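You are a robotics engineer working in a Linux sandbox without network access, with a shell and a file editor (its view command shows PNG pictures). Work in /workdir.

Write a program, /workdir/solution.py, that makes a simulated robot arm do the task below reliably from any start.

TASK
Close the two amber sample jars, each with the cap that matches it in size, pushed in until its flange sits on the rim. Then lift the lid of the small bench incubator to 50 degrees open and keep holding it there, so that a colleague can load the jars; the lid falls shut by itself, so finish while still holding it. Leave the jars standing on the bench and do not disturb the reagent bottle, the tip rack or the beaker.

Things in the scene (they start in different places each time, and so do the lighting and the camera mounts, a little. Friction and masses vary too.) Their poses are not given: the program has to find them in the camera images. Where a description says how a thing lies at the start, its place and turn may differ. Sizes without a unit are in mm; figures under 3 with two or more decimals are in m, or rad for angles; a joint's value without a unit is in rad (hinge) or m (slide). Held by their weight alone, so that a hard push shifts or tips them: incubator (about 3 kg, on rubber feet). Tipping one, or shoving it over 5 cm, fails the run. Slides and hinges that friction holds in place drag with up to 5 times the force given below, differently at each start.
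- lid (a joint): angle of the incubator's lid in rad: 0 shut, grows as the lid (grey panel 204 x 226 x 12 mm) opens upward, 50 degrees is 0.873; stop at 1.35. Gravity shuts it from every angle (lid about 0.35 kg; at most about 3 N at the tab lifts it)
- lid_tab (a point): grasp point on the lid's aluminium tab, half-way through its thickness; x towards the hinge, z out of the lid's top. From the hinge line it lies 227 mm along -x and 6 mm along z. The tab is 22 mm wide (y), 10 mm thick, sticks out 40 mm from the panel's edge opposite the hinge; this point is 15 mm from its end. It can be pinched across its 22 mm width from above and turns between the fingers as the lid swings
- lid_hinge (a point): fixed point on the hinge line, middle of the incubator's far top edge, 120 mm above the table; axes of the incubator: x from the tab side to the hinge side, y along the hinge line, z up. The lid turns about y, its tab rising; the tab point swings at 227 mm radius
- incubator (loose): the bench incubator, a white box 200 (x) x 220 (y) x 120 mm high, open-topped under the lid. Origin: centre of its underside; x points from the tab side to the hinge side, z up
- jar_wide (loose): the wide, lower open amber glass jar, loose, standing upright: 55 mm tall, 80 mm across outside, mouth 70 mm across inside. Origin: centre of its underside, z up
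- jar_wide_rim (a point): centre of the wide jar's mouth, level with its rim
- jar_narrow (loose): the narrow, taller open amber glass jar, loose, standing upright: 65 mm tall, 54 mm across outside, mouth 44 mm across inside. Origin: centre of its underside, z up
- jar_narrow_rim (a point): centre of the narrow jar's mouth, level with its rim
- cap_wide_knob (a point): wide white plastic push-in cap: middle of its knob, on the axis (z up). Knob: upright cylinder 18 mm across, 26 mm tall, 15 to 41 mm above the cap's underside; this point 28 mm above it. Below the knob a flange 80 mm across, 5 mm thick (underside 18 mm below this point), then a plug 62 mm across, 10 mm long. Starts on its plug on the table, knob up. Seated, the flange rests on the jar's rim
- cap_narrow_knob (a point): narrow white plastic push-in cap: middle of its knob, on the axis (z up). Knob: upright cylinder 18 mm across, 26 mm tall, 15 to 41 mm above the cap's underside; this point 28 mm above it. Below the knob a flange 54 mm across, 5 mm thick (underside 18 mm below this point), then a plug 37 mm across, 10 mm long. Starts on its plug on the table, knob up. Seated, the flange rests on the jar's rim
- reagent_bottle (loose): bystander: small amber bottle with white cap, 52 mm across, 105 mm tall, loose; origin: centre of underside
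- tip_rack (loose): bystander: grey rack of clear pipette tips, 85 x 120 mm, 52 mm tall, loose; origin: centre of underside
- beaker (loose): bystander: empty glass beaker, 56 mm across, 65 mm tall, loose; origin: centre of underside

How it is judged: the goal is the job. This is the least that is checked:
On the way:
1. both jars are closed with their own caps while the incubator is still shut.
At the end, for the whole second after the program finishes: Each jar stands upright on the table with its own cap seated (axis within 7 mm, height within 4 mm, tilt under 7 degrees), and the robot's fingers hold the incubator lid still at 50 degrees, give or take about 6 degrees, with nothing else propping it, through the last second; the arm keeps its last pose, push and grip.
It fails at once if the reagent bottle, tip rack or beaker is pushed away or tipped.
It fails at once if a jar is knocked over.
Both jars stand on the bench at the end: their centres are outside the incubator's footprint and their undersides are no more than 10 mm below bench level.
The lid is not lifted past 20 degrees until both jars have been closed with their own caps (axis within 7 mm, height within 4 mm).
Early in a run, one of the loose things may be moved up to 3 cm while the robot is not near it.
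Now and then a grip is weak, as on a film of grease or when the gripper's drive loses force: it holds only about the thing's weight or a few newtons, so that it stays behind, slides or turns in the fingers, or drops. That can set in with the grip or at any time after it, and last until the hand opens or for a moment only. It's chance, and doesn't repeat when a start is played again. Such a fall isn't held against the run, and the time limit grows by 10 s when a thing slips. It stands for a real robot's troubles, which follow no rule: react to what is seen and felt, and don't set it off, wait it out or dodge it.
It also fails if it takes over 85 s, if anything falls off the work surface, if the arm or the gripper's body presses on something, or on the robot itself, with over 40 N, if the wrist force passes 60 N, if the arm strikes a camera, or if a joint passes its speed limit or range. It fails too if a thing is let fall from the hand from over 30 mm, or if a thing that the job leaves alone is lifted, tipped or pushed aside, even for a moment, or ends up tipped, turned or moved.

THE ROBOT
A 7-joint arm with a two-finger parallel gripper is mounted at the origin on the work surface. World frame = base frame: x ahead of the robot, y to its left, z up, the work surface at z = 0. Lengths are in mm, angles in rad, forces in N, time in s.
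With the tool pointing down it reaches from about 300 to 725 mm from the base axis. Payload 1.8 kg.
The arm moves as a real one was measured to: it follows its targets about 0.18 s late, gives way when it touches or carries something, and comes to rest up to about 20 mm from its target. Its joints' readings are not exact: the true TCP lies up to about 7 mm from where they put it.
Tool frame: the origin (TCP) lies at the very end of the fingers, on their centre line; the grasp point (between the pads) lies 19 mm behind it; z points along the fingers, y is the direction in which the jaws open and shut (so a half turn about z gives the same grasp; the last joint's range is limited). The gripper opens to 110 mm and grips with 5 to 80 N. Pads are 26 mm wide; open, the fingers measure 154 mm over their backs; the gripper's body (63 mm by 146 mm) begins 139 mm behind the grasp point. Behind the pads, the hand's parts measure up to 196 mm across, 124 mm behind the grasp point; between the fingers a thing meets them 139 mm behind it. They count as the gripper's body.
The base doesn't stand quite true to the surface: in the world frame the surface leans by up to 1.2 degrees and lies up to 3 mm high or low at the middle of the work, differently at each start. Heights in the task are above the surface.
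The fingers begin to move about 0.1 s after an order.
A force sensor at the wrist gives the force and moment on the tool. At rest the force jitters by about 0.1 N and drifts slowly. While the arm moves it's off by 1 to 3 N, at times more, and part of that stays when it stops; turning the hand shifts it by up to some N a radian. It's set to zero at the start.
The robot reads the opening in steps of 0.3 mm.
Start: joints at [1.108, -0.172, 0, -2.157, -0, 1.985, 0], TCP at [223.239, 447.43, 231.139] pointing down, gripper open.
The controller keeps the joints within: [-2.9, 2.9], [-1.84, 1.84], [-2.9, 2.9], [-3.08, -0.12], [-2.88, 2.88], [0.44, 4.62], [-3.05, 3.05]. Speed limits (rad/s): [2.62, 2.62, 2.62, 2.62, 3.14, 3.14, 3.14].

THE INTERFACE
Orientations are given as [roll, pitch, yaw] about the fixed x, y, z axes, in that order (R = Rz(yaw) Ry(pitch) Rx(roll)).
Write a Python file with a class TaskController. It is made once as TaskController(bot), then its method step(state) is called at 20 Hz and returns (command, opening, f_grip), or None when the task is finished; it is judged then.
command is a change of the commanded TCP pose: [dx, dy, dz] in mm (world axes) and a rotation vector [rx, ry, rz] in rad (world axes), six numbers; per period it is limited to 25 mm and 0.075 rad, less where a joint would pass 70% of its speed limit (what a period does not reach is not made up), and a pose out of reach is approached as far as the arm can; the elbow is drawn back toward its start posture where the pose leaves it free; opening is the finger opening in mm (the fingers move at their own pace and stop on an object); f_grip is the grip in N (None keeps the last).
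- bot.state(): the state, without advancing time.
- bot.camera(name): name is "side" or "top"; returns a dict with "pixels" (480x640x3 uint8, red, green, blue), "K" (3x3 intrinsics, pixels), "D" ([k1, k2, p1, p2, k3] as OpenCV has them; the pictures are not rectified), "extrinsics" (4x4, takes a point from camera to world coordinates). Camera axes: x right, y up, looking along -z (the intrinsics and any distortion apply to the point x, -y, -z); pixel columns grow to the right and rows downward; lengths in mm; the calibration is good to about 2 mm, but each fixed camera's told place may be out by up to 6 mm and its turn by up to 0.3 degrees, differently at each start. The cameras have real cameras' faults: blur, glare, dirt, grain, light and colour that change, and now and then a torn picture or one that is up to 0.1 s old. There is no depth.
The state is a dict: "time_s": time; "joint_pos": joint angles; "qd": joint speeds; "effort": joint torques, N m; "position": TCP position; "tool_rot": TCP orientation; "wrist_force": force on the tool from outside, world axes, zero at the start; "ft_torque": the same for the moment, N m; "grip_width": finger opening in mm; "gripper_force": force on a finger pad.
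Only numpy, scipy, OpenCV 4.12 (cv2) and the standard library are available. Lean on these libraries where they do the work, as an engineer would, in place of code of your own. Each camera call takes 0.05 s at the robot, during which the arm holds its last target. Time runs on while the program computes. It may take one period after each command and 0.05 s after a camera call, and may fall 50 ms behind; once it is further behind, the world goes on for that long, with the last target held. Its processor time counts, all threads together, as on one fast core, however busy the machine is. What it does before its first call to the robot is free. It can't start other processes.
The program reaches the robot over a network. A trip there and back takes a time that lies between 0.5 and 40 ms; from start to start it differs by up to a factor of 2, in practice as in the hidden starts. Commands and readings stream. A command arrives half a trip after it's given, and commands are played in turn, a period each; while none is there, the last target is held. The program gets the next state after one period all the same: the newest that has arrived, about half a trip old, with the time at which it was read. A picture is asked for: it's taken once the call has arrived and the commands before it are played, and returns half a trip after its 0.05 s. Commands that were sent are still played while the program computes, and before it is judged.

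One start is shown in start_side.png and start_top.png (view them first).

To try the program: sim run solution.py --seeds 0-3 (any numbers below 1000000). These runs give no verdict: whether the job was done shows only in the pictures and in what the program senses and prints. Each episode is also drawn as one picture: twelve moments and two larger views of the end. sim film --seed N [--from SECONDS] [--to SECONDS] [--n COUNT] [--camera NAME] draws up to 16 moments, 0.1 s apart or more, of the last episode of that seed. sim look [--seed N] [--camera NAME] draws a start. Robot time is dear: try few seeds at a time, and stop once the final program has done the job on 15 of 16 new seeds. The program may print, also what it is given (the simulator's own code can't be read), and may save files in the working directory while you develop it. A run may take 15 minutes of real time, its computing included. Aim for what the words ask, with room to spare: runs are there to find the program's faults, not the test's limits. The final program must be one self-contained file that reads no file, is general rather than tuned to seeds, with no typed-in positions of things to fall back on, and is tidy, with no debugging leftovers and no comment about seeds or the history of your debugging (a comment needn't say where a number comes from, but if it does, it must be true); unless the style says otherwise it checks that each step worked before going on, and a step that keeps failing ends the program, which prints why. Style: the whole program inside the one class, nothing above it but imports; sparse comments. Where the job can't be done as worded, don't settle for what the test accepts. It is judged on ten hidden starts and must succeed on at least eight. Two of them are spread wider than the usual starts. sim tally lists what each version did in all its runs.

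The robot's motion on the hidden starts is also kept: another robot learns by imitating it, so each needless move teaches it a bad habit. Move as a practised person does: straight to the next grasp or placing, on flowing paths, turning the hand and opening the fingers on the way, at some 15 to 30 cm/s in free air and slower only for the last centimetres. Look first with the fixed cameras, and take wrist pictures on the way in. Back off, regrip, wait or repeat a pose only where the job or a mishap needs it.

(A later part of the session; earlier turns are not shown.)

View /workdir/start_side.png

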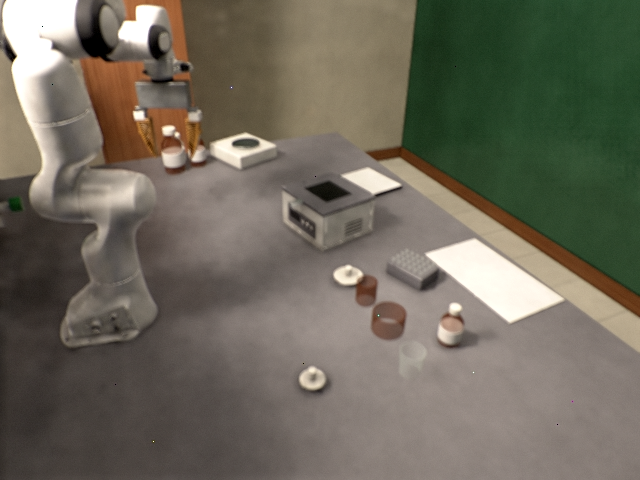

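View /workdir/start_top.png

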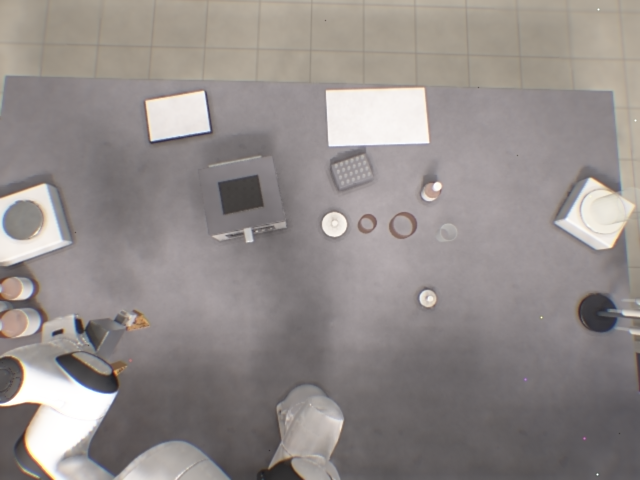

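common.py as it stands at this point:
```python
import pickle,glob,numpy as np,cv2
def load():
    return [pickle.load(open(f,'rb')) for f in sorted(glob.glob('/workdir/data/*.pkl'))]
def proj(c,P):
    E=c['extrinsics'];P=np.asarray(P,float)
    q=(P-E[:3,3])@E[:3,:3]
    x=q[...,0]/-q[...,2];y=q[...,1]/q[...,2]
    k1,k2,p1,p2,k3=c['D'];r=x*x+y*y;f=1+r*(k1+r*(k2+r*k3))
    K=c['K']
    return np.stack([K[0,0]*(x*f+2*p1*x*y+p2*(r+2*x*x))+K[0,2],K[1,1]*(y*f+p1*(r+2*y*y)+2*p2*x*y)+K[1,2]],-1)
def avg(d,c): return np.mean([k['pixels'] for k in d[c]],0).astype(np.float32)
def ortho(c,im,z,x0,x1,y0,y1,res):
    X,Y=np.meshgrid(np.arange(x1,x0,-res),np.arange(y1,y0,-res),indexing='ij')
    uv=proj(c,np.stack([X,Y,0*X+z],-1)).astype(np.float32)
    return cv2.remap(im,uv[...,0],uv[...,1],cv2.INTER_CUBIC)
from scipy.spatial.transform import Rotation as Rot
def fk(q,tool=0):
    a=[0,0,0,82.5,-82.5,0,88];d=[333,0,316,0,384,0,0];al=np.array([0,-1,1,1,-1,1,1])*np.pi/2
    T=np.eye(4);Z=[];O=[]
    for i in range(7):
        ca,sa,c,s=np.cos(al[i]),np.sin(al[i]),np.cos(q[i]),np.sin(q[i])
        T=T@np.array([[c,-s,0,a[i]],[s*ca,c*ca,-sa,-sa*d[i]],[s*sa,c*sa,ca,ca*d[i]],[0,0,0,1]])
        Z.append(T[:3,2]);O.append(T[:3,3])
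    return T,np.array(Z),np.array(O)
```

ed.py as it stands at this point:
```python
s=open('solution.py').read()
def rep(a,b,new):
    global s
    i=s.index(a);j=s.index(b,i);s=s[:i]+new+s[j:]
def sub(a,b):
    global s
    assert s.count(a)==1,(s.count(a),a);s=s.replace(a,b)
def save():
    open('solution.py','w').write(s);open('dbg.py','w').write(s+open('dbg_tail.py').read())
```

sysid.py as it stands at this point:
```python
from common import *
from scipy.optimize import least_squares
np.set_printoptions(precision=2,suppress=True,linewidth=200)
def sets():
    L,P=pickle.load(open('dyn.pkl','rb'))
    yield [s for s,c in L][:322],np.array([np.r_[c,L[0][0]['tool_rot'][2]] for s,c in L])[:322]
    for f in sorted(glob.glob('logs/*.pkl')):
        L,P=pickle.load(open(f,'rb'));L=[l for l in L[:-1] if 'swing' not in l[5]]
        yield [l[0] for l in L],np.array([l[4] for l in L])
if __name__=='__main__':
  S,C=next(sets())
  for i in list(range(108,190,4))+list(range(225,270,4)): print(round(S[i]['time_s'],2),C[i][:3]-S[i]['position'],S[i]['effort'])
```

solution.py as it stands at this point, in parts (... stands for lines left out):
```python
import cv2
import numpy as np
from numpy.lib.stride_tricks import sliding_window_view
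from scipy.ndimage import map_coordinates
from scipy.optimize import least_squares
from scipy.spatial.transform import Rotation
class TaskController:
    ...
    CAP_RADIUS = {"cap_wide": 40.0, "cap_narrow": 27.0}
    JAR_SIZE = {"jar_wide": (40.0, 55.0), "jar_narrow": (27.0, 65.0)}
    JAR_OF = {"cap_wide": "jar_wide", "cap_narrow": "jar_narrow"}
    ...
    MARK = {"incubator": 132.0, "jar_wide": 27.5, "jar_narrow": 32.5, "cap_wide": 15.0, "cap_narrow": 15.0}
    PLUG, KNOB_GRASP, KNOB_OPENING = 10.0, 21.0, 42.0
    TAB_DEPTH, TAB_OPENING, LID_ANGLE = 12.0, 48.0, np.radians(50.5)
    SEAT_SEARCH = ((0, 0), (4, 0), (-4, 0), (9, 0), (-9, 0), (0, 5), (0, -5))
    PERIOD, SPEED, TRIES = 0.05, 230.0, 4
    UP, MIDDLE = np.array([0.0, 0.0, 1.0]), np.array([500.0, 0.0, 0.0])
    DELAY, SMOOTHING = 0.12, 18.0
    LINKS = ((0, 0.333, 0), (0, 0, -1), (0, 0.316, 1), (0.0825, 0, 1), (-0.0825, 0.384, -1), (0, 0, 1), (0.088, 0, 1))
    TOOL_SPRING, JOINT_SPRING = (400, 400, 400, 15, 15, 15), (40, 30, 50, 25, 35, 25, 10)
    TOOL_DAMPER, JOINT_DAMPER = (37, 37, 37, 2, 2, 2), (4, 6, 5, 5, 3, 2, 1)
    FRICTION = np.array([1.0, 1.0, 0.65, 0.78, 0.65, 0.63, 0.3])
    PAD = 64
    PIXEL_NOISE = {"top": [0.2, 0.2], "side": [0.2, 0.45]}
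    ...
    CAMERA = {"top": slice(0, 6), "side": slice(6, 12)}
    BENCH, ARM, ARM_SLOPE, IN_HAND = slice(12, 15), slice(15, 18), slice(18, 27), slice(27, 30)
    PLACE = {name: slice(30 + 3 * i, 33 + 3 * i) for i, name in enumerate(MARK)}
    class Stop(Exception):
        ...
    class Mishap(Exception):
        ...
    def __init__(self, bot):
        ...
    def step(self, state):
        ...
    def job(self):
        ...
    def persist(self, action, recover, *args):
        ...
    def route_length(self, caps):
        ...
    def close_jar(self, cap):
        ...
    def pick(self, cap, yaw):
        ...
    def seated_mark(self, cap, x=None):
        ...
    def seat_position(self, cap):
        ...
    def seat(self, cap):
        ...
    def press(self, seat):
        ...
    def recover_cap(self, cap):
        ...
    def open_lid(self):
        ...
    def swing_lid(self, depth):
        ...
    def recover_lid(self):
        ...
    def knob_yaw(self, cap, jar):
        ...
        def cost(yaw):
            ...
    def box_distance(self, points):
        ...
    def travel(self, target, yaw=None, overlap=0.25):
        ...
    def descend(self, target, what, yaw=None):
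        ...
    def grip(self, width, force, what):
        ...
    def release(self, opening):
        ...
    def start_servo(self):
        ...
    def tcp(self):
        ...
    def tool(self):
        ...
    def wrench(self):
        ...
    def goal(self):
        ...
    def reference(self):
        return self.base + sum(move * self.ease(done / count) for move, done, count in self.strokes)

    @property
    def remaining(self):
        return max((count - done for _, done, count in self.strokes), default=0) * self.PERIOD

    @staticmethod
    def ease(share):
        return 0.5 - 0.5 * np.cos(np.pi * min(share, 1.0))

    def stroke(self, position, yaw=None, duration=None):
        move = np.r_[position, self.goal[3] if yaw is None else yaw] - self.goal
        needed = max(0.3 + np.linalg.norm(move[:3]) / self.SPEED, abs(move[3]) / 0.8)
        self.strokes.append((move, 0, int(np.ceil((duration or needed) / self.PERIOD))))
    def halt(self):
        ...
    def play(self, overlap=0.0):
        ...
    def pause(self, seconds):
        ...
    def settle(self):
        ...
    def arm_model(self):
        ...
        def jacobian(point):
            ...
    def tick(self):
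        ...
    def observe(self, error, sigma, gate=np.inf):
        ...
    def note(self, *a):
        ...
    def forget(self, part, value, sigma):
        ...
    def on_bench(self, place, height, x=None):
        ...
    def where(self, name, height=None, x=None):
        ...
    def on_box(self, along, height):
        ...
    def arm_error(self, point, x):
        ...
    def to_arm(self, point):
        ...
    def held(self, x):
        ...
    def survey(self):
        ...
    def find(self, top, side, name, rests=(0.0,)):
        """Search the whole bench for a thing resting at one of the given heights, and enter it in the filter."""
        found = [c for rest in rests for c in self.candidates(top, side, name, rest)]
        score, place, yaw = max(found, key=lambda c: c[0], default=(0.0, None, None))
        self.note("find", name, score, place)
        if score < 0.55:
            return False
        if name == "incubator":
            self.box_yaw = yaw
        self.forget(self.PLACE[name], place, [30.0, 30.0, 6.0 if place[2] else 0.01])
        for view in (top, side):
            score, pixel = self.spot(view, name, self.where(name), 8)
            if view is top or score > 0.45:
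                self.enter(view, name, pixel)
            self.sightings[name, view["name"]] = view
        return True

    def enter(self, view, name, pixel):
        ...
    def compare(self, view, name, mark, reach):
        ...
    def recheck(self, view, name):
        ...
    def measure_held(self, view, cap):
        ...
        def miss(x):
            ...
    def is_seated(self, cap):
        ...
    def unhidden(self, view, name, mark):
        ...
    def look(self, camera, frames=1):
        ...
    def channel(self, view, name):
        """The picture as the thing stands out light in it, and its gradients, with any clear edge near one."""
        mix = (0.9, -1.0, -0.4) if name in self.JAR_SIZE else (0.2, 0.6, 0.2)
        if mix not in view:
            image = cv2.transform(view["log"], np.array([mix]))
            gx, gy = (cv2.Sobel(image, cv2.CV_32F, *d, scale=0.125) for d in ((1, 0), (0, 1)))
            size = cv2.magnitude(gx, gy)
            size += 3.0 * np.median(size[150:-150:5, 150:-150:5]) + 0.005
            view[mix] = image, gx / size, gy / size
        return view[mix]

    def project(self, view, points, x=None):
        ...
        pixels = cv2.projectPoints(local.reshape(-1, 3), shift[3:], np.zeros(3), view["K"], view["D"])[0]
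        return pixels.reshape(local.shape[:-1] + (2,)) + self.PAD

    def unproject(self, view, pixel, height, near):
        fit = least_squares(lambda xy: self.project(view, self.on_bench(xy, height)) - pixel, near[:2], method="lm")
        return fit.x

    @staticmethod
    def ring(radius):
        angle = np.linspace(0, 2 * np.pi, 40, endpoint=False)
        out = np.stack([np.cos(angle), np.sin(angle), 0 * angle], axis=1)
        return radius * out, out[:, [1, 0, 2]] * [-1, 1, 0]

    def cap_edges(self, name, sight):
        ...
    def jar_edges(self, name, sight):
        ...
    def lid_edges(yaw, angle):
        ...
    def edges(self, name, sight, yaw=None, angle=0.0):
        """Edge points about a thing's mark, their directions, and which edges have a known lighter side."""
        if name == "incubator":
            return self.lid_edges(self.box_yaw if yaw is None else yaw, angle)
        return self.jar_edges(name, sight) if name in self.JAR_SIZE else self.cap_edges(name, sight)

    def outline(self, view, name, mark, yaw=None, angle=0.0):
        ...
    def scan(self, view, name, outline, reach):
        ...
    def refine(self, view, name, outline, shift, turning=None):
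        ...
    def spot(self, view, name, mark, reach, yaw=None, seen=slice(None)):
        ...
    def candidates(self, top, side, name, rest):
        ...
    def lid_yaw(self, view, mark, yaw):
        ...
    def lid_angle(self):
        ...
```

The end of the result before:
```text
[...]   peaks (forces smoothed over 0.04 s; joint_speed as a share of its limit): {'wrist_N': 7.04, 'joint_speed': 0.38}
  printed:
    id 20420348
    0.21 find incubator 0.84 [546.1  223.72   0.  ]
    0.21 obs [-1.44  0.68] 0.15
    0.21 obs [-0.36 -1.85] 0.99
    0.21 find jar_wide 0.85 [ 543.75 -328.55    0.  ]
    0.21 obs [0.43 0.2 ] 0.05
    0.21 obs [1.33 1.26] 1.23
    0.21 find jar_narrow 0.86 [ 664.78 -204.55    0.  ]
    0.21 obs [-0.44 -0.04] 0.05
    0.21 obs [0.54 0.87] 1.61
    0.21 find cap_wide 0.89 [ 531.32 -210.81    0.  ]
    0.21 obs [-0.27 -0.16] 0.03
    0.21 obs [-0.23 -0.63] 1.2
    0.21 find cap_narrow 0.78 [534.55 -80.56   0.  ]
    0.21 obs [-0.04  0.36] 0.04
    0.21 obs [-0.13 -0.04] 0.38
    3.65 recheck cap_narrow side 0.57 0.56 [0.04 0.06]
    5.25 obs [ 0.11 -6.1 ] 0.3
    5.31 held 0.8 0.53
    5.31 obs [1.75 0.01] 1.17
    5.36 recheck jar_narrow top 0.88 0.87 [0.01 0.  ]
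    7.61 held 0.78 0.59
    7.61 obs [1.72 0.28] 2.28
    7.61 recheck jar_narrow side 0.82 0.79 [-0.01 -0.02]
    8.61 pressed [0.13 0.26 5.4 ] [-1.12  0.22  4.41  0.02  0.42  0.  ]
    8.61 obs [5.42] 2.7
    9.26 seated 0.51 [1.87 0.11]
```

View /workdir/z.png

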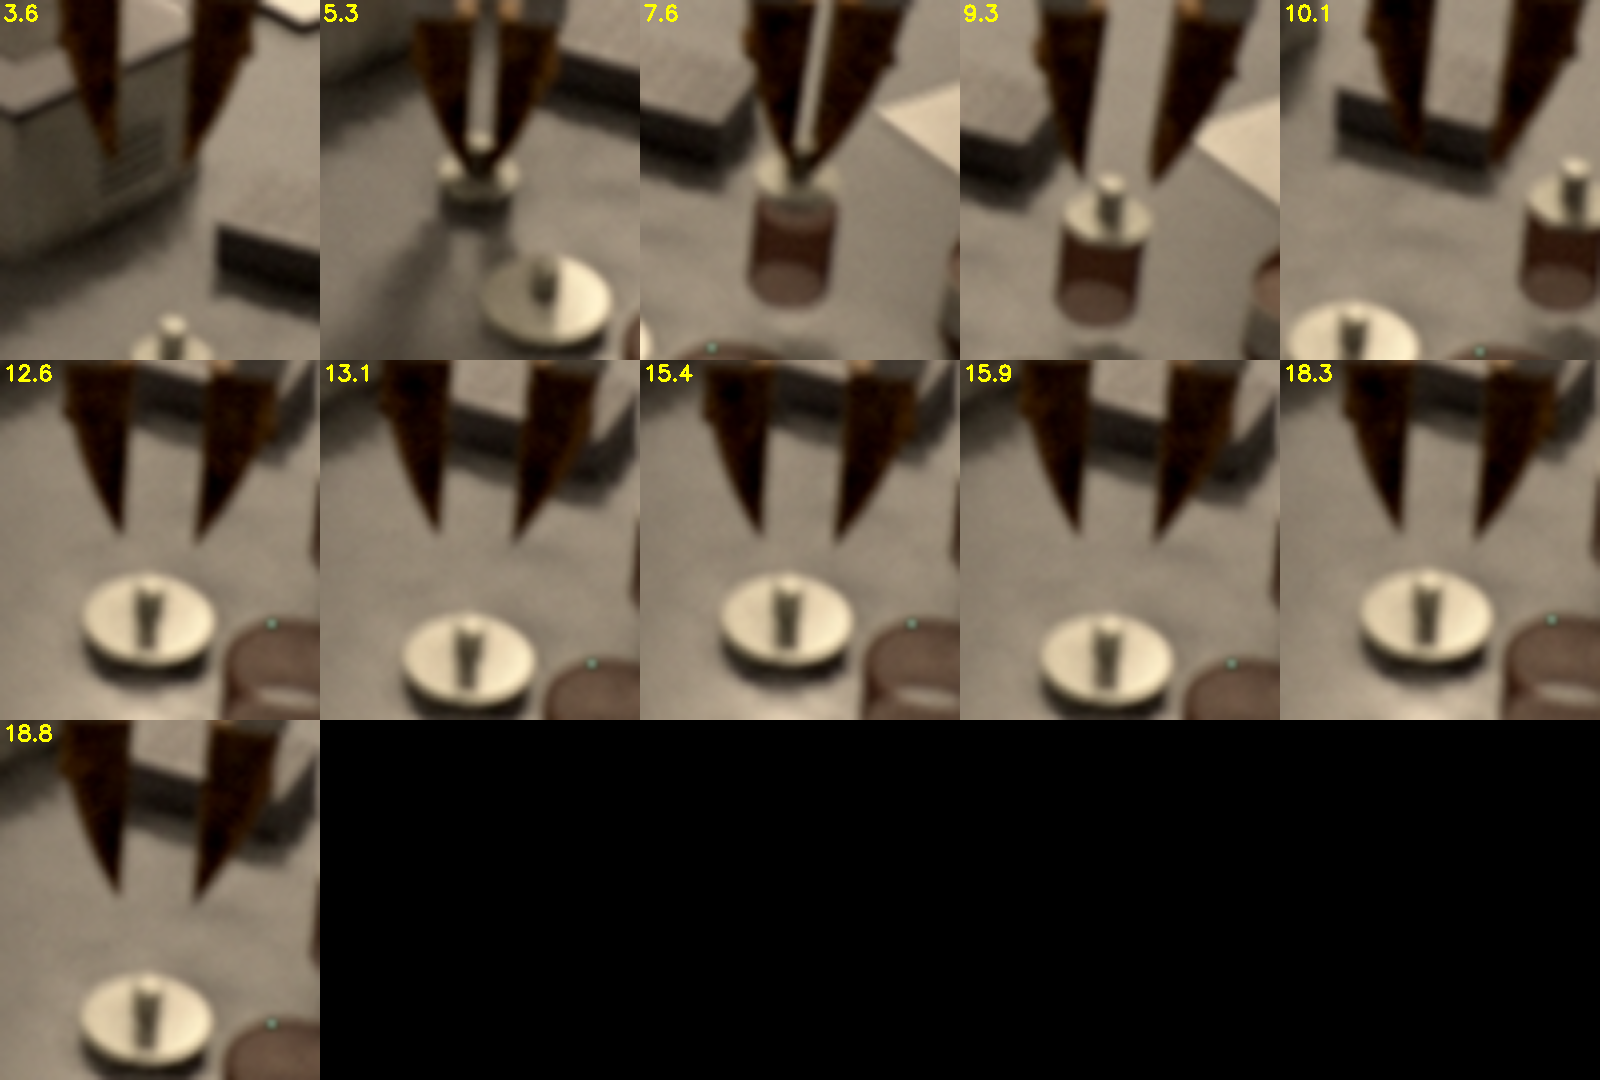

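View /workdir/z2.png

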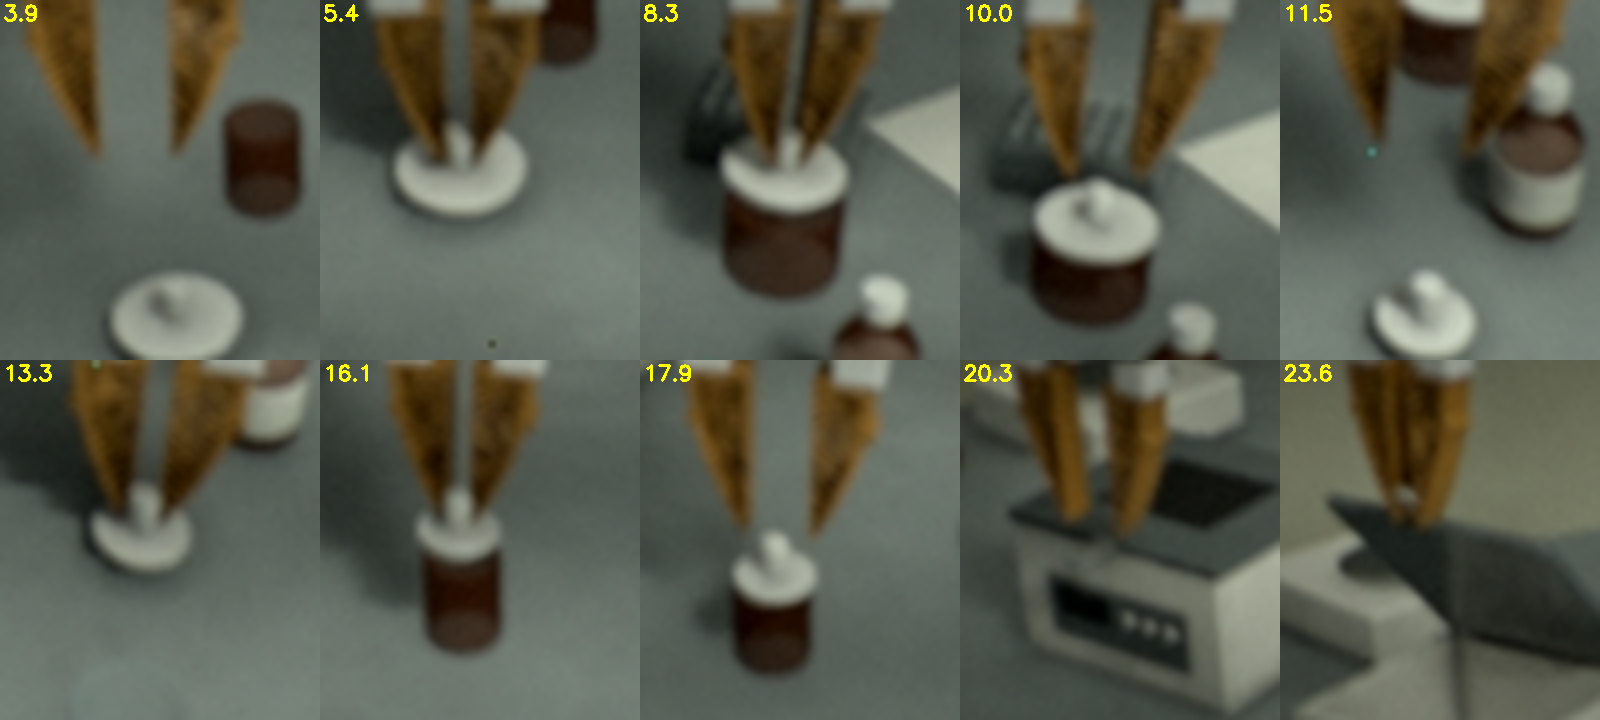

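```bash
cd /workdir; cat > ov.py <<'E'
from common import *
from solution import TaskController as T
import sys
ims=[]
for f in sorted(glob.glob('logs/*.pkl')):
    L,P=pickle.load(open(f,'rb'));k=0
    for i,(s,v,x,yaw) in enumerate(P):
        if v['name']!='side' or not(s['position'][2]<40 and s['grip_width']<20): continue
        for (s,v,x,yaw) in (P[i-1] if P[i-1][1]['name']=='side' else P[i-2],P[i]):
            t=T(None);t.x=x;t.state=s;c=t.tcp+t.arm_error(t.tcp,x);u=t.project(v,c)-64
            im=cv2.getRectSubPix(v['pixels'],(36,44),(float(u[0]),float(u[1]-8))).astype(np.float32);im=255*(im/im.max())**.6
            im=cv2.resize(im,None,fx=6,fy=6,interpolation=cv2.INTER_CUBIC).clip(0,255).astype(np.uint8)
            for a in (-13,13):
              for b in (-1,1):
                for z in (0,-40):
                  p=(t.project(v,c+t.tool@[a,b*s['grip_width']/2,z])-64-u+[18,30])*6
                  cv2.circle(im,tuple(p.round().astype(int)),2,(0,255,0) if a>0 else (255,0,0),-1)
            cv2.putText(im,'%s %.1f %.1f'%(f[9:13],s['time_s'],s['grip_width']),(3,15),0,.5,(255,255,0),1);ims.append(im)
while len(ims)%8: ims.append(ims[0]*0)
cv2.imwrite('z.png',np.vstack([np.hstack(ims[i:i+8]) for i in range(0,len(ims),8)])[...,::-1])
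E
python3 ov.py; sim film --seed 3 --from 5 --to 12 --n 12
```

View /workdir/z.png

```text
picture: /workdir/pics/part_0_3.png
```

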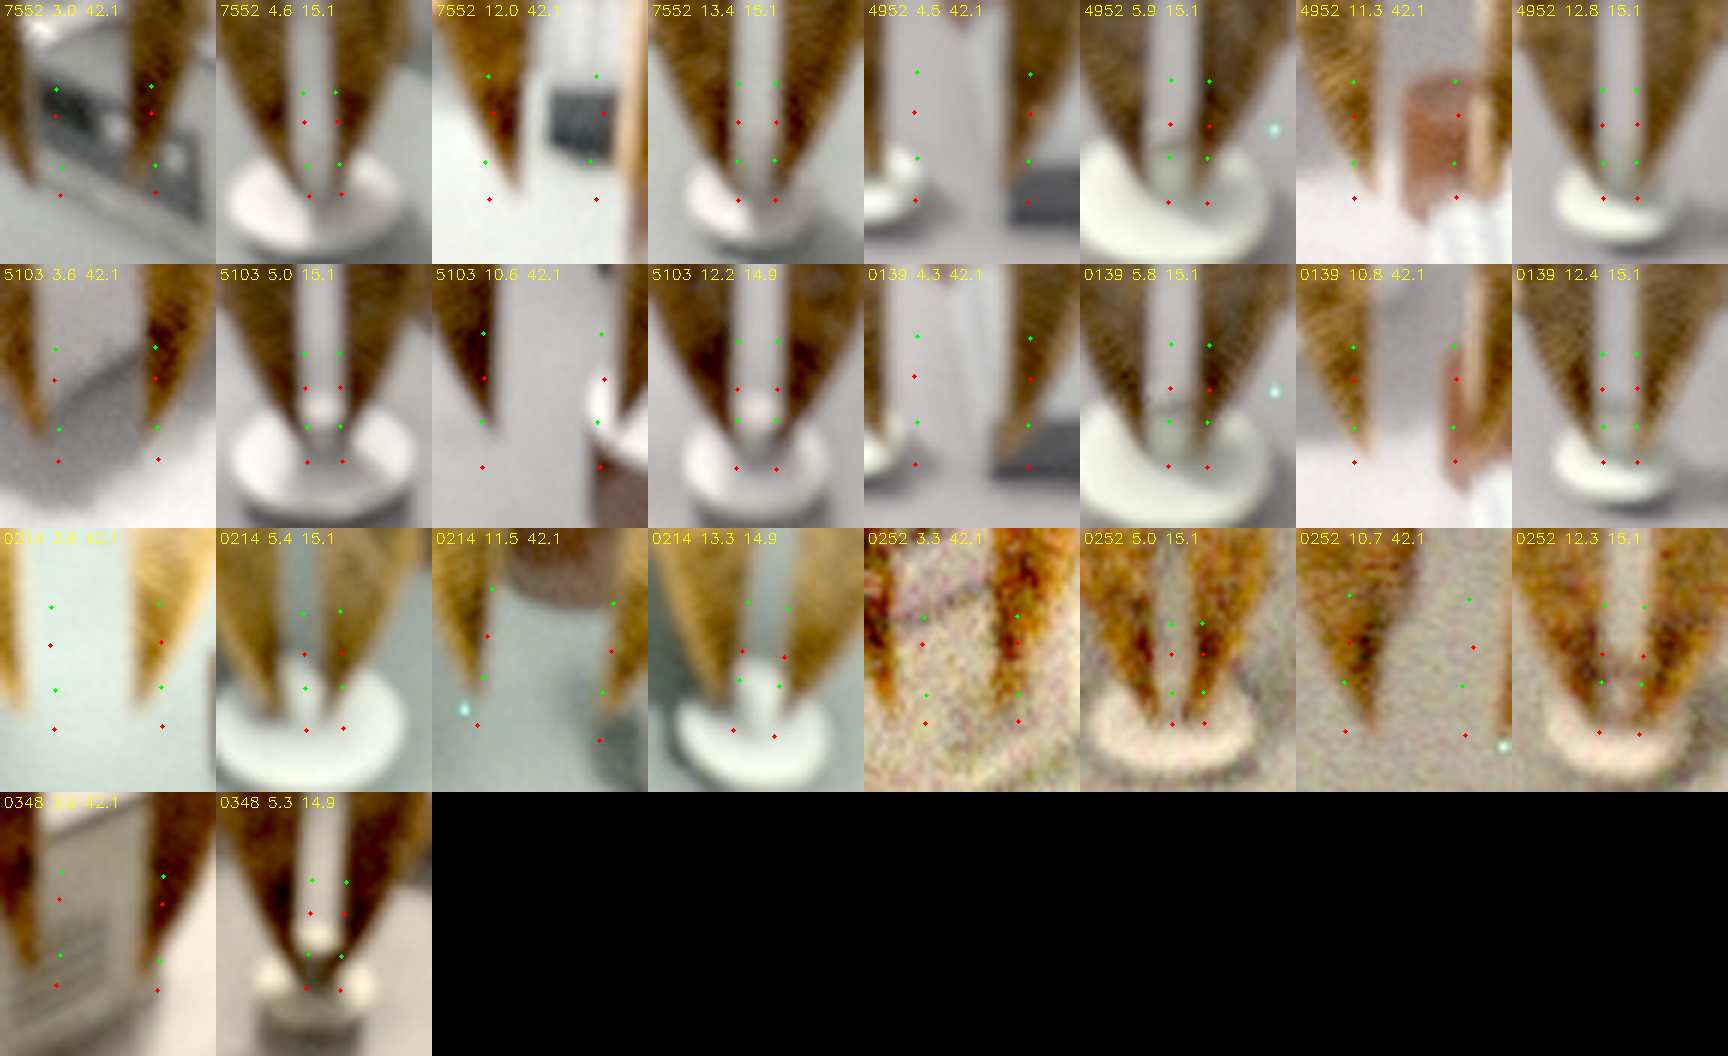

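```bash
cd /workdir; cat > ft_tail.py <<'E'
B2=TaskController
class TaskController(B2):
    def note(s,*a): pass
    def job(s):
        s.start_servo(); s.survey(); yield from s.ft()
    def ft(s):
        cap='cap_wide';s.opening=44
        yield from s.travel(s.where(cap,21),s.knob_yaw(cap,'jar_wide')); yield from s.pause(4.)
        s.recheck(s.look('side'),cap)
        p=s.where(cap,15); s.stroke(p+[0,0,16]); yield from s.settle()
        yield from s.press(p); z=s.tcp[2]-p[2]; print('touch dz',z); s.look('side'); s.feedback=np.eye(3)
        ax=s.tool[:,0]*[1,1,0]
        for dx,dz in ((0,3),(0,8),(0,13),(0,18),(4,4),(8,4),(12,4),(16,4),(-3,4),(-6,4),(-9,4)):
            s.stroke(p+dx*ax+[0,0,z+dz],duration=.4); yield from s.settle()
            s.opening,s.force=0,25; yield from s.pause(.5); print(dx,dz,(s.tcp-p)@ax,s.state['grip_width'],s.wrench); s.look('side')
            s.opening=44; yield from s.pause(.3)
E
cat dbg.py ft_tail.py > ft.py; sim run ft.py --seeds 3
```

```text
seed 3: ran (26.29 s, 0.55 s of it while the program computed)
  peaks (forces smoothed over 0.04 s; joint_speed as a share of its limit): {'wrist_N': 5.42, 'joint_speed': 0.23}
  printed:
    id 20631635
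    touch dz -2.2059135095215385
    0 3 0.44750607743100823 15.372 [-0.19 -0.32 -0.77 -0.05  0.02  0.01]
    0 8 0.4387883941667776 16.884 [-0.16 -0.09 -0.45 -0.04  0.   -0.  ]
    0 13 0.12084678428681943 12.095999999999998 [-0.16 -0.06 -0.7  -0.05  0.    0.01]
    0 18 0.10856634446052524 14.616 [-0.4   0.03 -0.55 -0.04  0.03  0.  ]
    4 4 4.013680549090423 13.608 [-0.31 -0.29  0.51 -0.09  0.06 -0.  ]
    8 4 8.274288531490399 13.608 [ 0.31 -0.03  0.47 -0.09 -0.12  0.01]
    12 4 12.643901986984806 12.095999999999998 [ 0.24  0.16  0.53 -0.06 -0.1   0.01]
    16 4 16.879322508086727 0.504 [ 0.05 -0.25 -0.23 -0.09  0.03 -0.  ]
    -3 4 -3.8095820682063484 13.608 [-0.12  0.06  0.11 -0.03  0.04 -0.01]
    -6 4 -5.64948206053674 13.608 [ 0.33  0.15  0.27 -0.03 -0.01 -0.01]
    -9 4 -9.044309528760085 13.608 [ 0.12  0.03 -0.25 -0.08 -0.05 -0.  ]
seed 3 drawn, picture: /workdir/pics/film_34_3.png
1 run
```

```bash
cd /workdir; python3 - <<'E'
from ed import *
sub('''    @staticmethod
    def lid_edges''','''    def finger_edges(self, sight):
        """The tapering backs of both fingers and, if it shows, the gap between them, from the TCP."""
        sight, half = sight @ self.tool, self.state["grip_width"] / 2
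        faces = [(1, half + 5, 0.36, 15)]
        if 26 * abs(sight[1]) < (2 * half - 8) * abs(sight[0]):
            faces.append((-1, half, 0.0, 30))
        points, along = [], []
        for side in (1, -1):
            for facing, offset, taper, lowest in faces:
                line = np.array([0, side * taper, -1.0])
                outward = np.cross(line, sight)
                sense = np.sign(outward[1] * side * facing)
                corner = np.array([13 * np.sign(outward[0]) * sense, side * offset, 0])
                points += [corner + height * line for height in np.linspace(lowest, 75, 12)]
                along += [-sense * line] * 12
        return np.array(points) @ self.tool.T, np.array(along) @ self.tool.T, np.ones(len(points), bool)

    @staticmethod
    def lid_edges''')
sub('''        if name == "incubator":
            return self.lid_edges(''','''        if name == "fingers":
            return self.finger_edges(sight)
        if name == "incubator":
            return self.lid_edges(''')
sub('mix = (0.9, -1.0, -0.4) if name in self.JAR_SIZE else (0.2, 0.6, 0.2)','mix = self.COLOUR[name.split("_")[0]]')
sub('    PAD = 64\n','''    PAD = 64
    # Mixes of log red, green and blue in which each kind of thing is lighter than its surroundings.
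    COLOUR = {"incubator": (0.2, 0.6, 0.2), "cap": (0.2, 0.6, 0.2), "jar": (0.9, -1.0, -0.4), "fingers": (0.8, -0.1, -1.0)}
''')
save()
E
cat > tf.py <<'E'
from common import *
from solution import TaskController as T
np.set_printoptions(precision=2,suppress=True,linewidth=220)
class B:
    def camera(s,c): return s.v
    def state(s): return s.s
def mk(p):
    b=B();b.s,b.v=p[0],p[1];t=T(b);t.x=p[2].copy();t.box_yaw=p[3];return t,t.look(p[1]['name'])
if __name__=='__main__':
 ims=[]
 for f in sorted(glob.glob('logs/*.pkl')):
    L,P=pickle.load(open(f,'rb'));x0=None
    for i,p in enumerate(P[2:]):
        s=p[0]
        if p[1]['name']!='side' or not(s['position'][2]<110 and s['grip_width']<20): continue
        t,v=mk(p)
        if x0 is None: x0=t.x
        t.x=x0
        o=t.outline(v,'fingers',t.tcp);sc,sh=t.scan(v,'fingers',o,7);fit=t.refine(v,'fingers',o,sh)
        print(f[9:13],'%.1f'%s['time_s'],s['position'].round(),'%.2f'%sc,len(o[0]),fit)
        u=t.project(v,t.tcp)-64
        im=cv2.getRectSubPix(v['pixels'],(48,48),(float(u[0]),float(u[1]-10))).astype(np.float32);im=255*(im/im.max())**.6
        im=cv2.resize(im,None,fx=4,fy=4,interpolation=cv2.INTER_CUBIC).clip(0,255).astype(np.uint8)
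        for q in o[0]: cv2.circle(im,tuple(((q+fit[:2]-64-u+[24,34])*4-.5).round().astype(int)),1,(0,255,0),-1)
        ims.append(im)
 while len(ims)%10: ims.append(ims[0]*0)
 cv2.imwrite('z.png',np.vstack([np.hstack(ims[i:i+10]) for i in range(0,len(ims),10)])[...,::-1])
E
python3 tf.py
```

View /workdir/z.png

```text
7552 4.6 [432.  41.  24.] 0.95 48 [-1.11  1.84  1.48]
7552 8.5 [ 605. -230.   92.] 0.93 24 [-0.94 -1.47  0.  ]
7552 13.4 [ 455. -169.   21.] 0.94 48 [-1.32  1.55  1.5 ]
7552 16.5 [ 621. -102.  101.] 0.95 48 [-0.98  2.56  1.58]
4952 5.9 [ 525. -264.   22.] 0.93 48 [-3.1   0.23  1.68]
4952 8.2 [ 651. -271.   89.] 0.88 48 [-3.33  1.23  1.76]
4952 12.8 [558. -91.  22.] 0.94 48 [-2.98  0.63  1.54]
4952 15.2 [701.  41.  96.] 0.93 48 [-2.88  1.67  1.49]
4952 29.5 [690.  16.  96.] 0.94 48 [-2.94  1.71  1.38]
4952 43.7 [691.  16.  97.] 0.93 48 [-2.84  1.6   1.42]
4952 58.0 [692.  17.  97.] 0.93 48 [-2.93  2.18  1.44]
5103 5.0 [453. -61.  21.] 0.93 48 [ 0.03 -0.31  1.62]
5103 7.7 [ 559. -209.   88.] 0.90 48 [0.11 0.86 1.54]
5103 12.2 [ 419. -290.   20.] 0.94 48 [ 0.25 -1.31  1.47]
5103 15.2 [563.  24.  99.] 0.94 48 [-0.72  1.22  1.54]
0139 5.8 [ 525. -263.   20.] 0.93 48 [-3.08  0.12  1.63]
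0139 8.1 [ 650. -271.   88.] 0.89 48 [-3.31  1.41  1.87]
0139 12.4 [556. -91.  20.] 0.95 48 [-2.88  0.84  1.59]
0139 14.6 [687.  18.  95.] 0.93 48 [-2.74  1.94  1.48]
0214 5.4 [ 399. -161.   22.] 0.92 48 [-3.41  0.46  0.91]
0214 8.3 [ 691. -166.   93.] 0.92 24 [-4.57 -0.11 -0.  ]
0214 13.3 [ 538. -372.   25.] 0.91 48 [-4.47  0.87  0.82]
0214 16.1 [515. -64.  98.] 0.94 48 [-3.48  1.74  1.23]
0252 5.0 [513.  23.  21.] 0.81 48 [-2.2   2.39  0.71]
0252 8.3 [ 562. -389.   89.] 0.82 24 [-2.69  0.34 -0.  ]
0252 12.3 [ 459. -331.   23.] 0.78 48 [-2.39  2.33  0.99]
0252 14.9 [ 577. -131.   99.] 0.79 48 [-2.5   2.61  0.91]
0348 5.3 [536. -80.  22.] 0.91 48 [-1.48  1.12  1.05]
0348 7.6 [ 666. -205.  100.] 0.93 24 [-1.89 -2.13  0.  ]
1635 11.0 [ 511. -211.   16.] 0.92 48 [-1.7   0.34  1.19]
1635 12.3 [ 511. -211.   22.] 0.91 48 [-1.72  0.45  1.2 ]
1635 13.6 [ 511. -211.   27.] 0.91 48 [-1.66  0.64  1.17]
1635 14.9 [ 511. -212.   32.] 0.91 48 [-1.66  0.5   1.2 ]
1635 16.4 [ 514. -209.   19.] 0.91 48 [-1.68  0.21  1.17]
1635 17.8 [ 516. -205.   18.] 0.91 48 [-1.66  0.33  1.22]
1635 19.2 [ 518. -201.   19.] 0.91 48 [-1.67  0.6   1.23]
1635 20.6 [ 519. -197.   17.] 0.92 24 [-1.36 -2.33  0.01]
1635 22.1 [ 508. -215.   18.] 0.91 48 [-1.73  0.74  1.31]
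1635 23.4 [ 508. -216.   17.] 0.91 48 [-1.67  0.53  1.29]
1635 24.7 [ 506. -219.   18.] 0.91 48 [-1.71  0.57  1.26]
```

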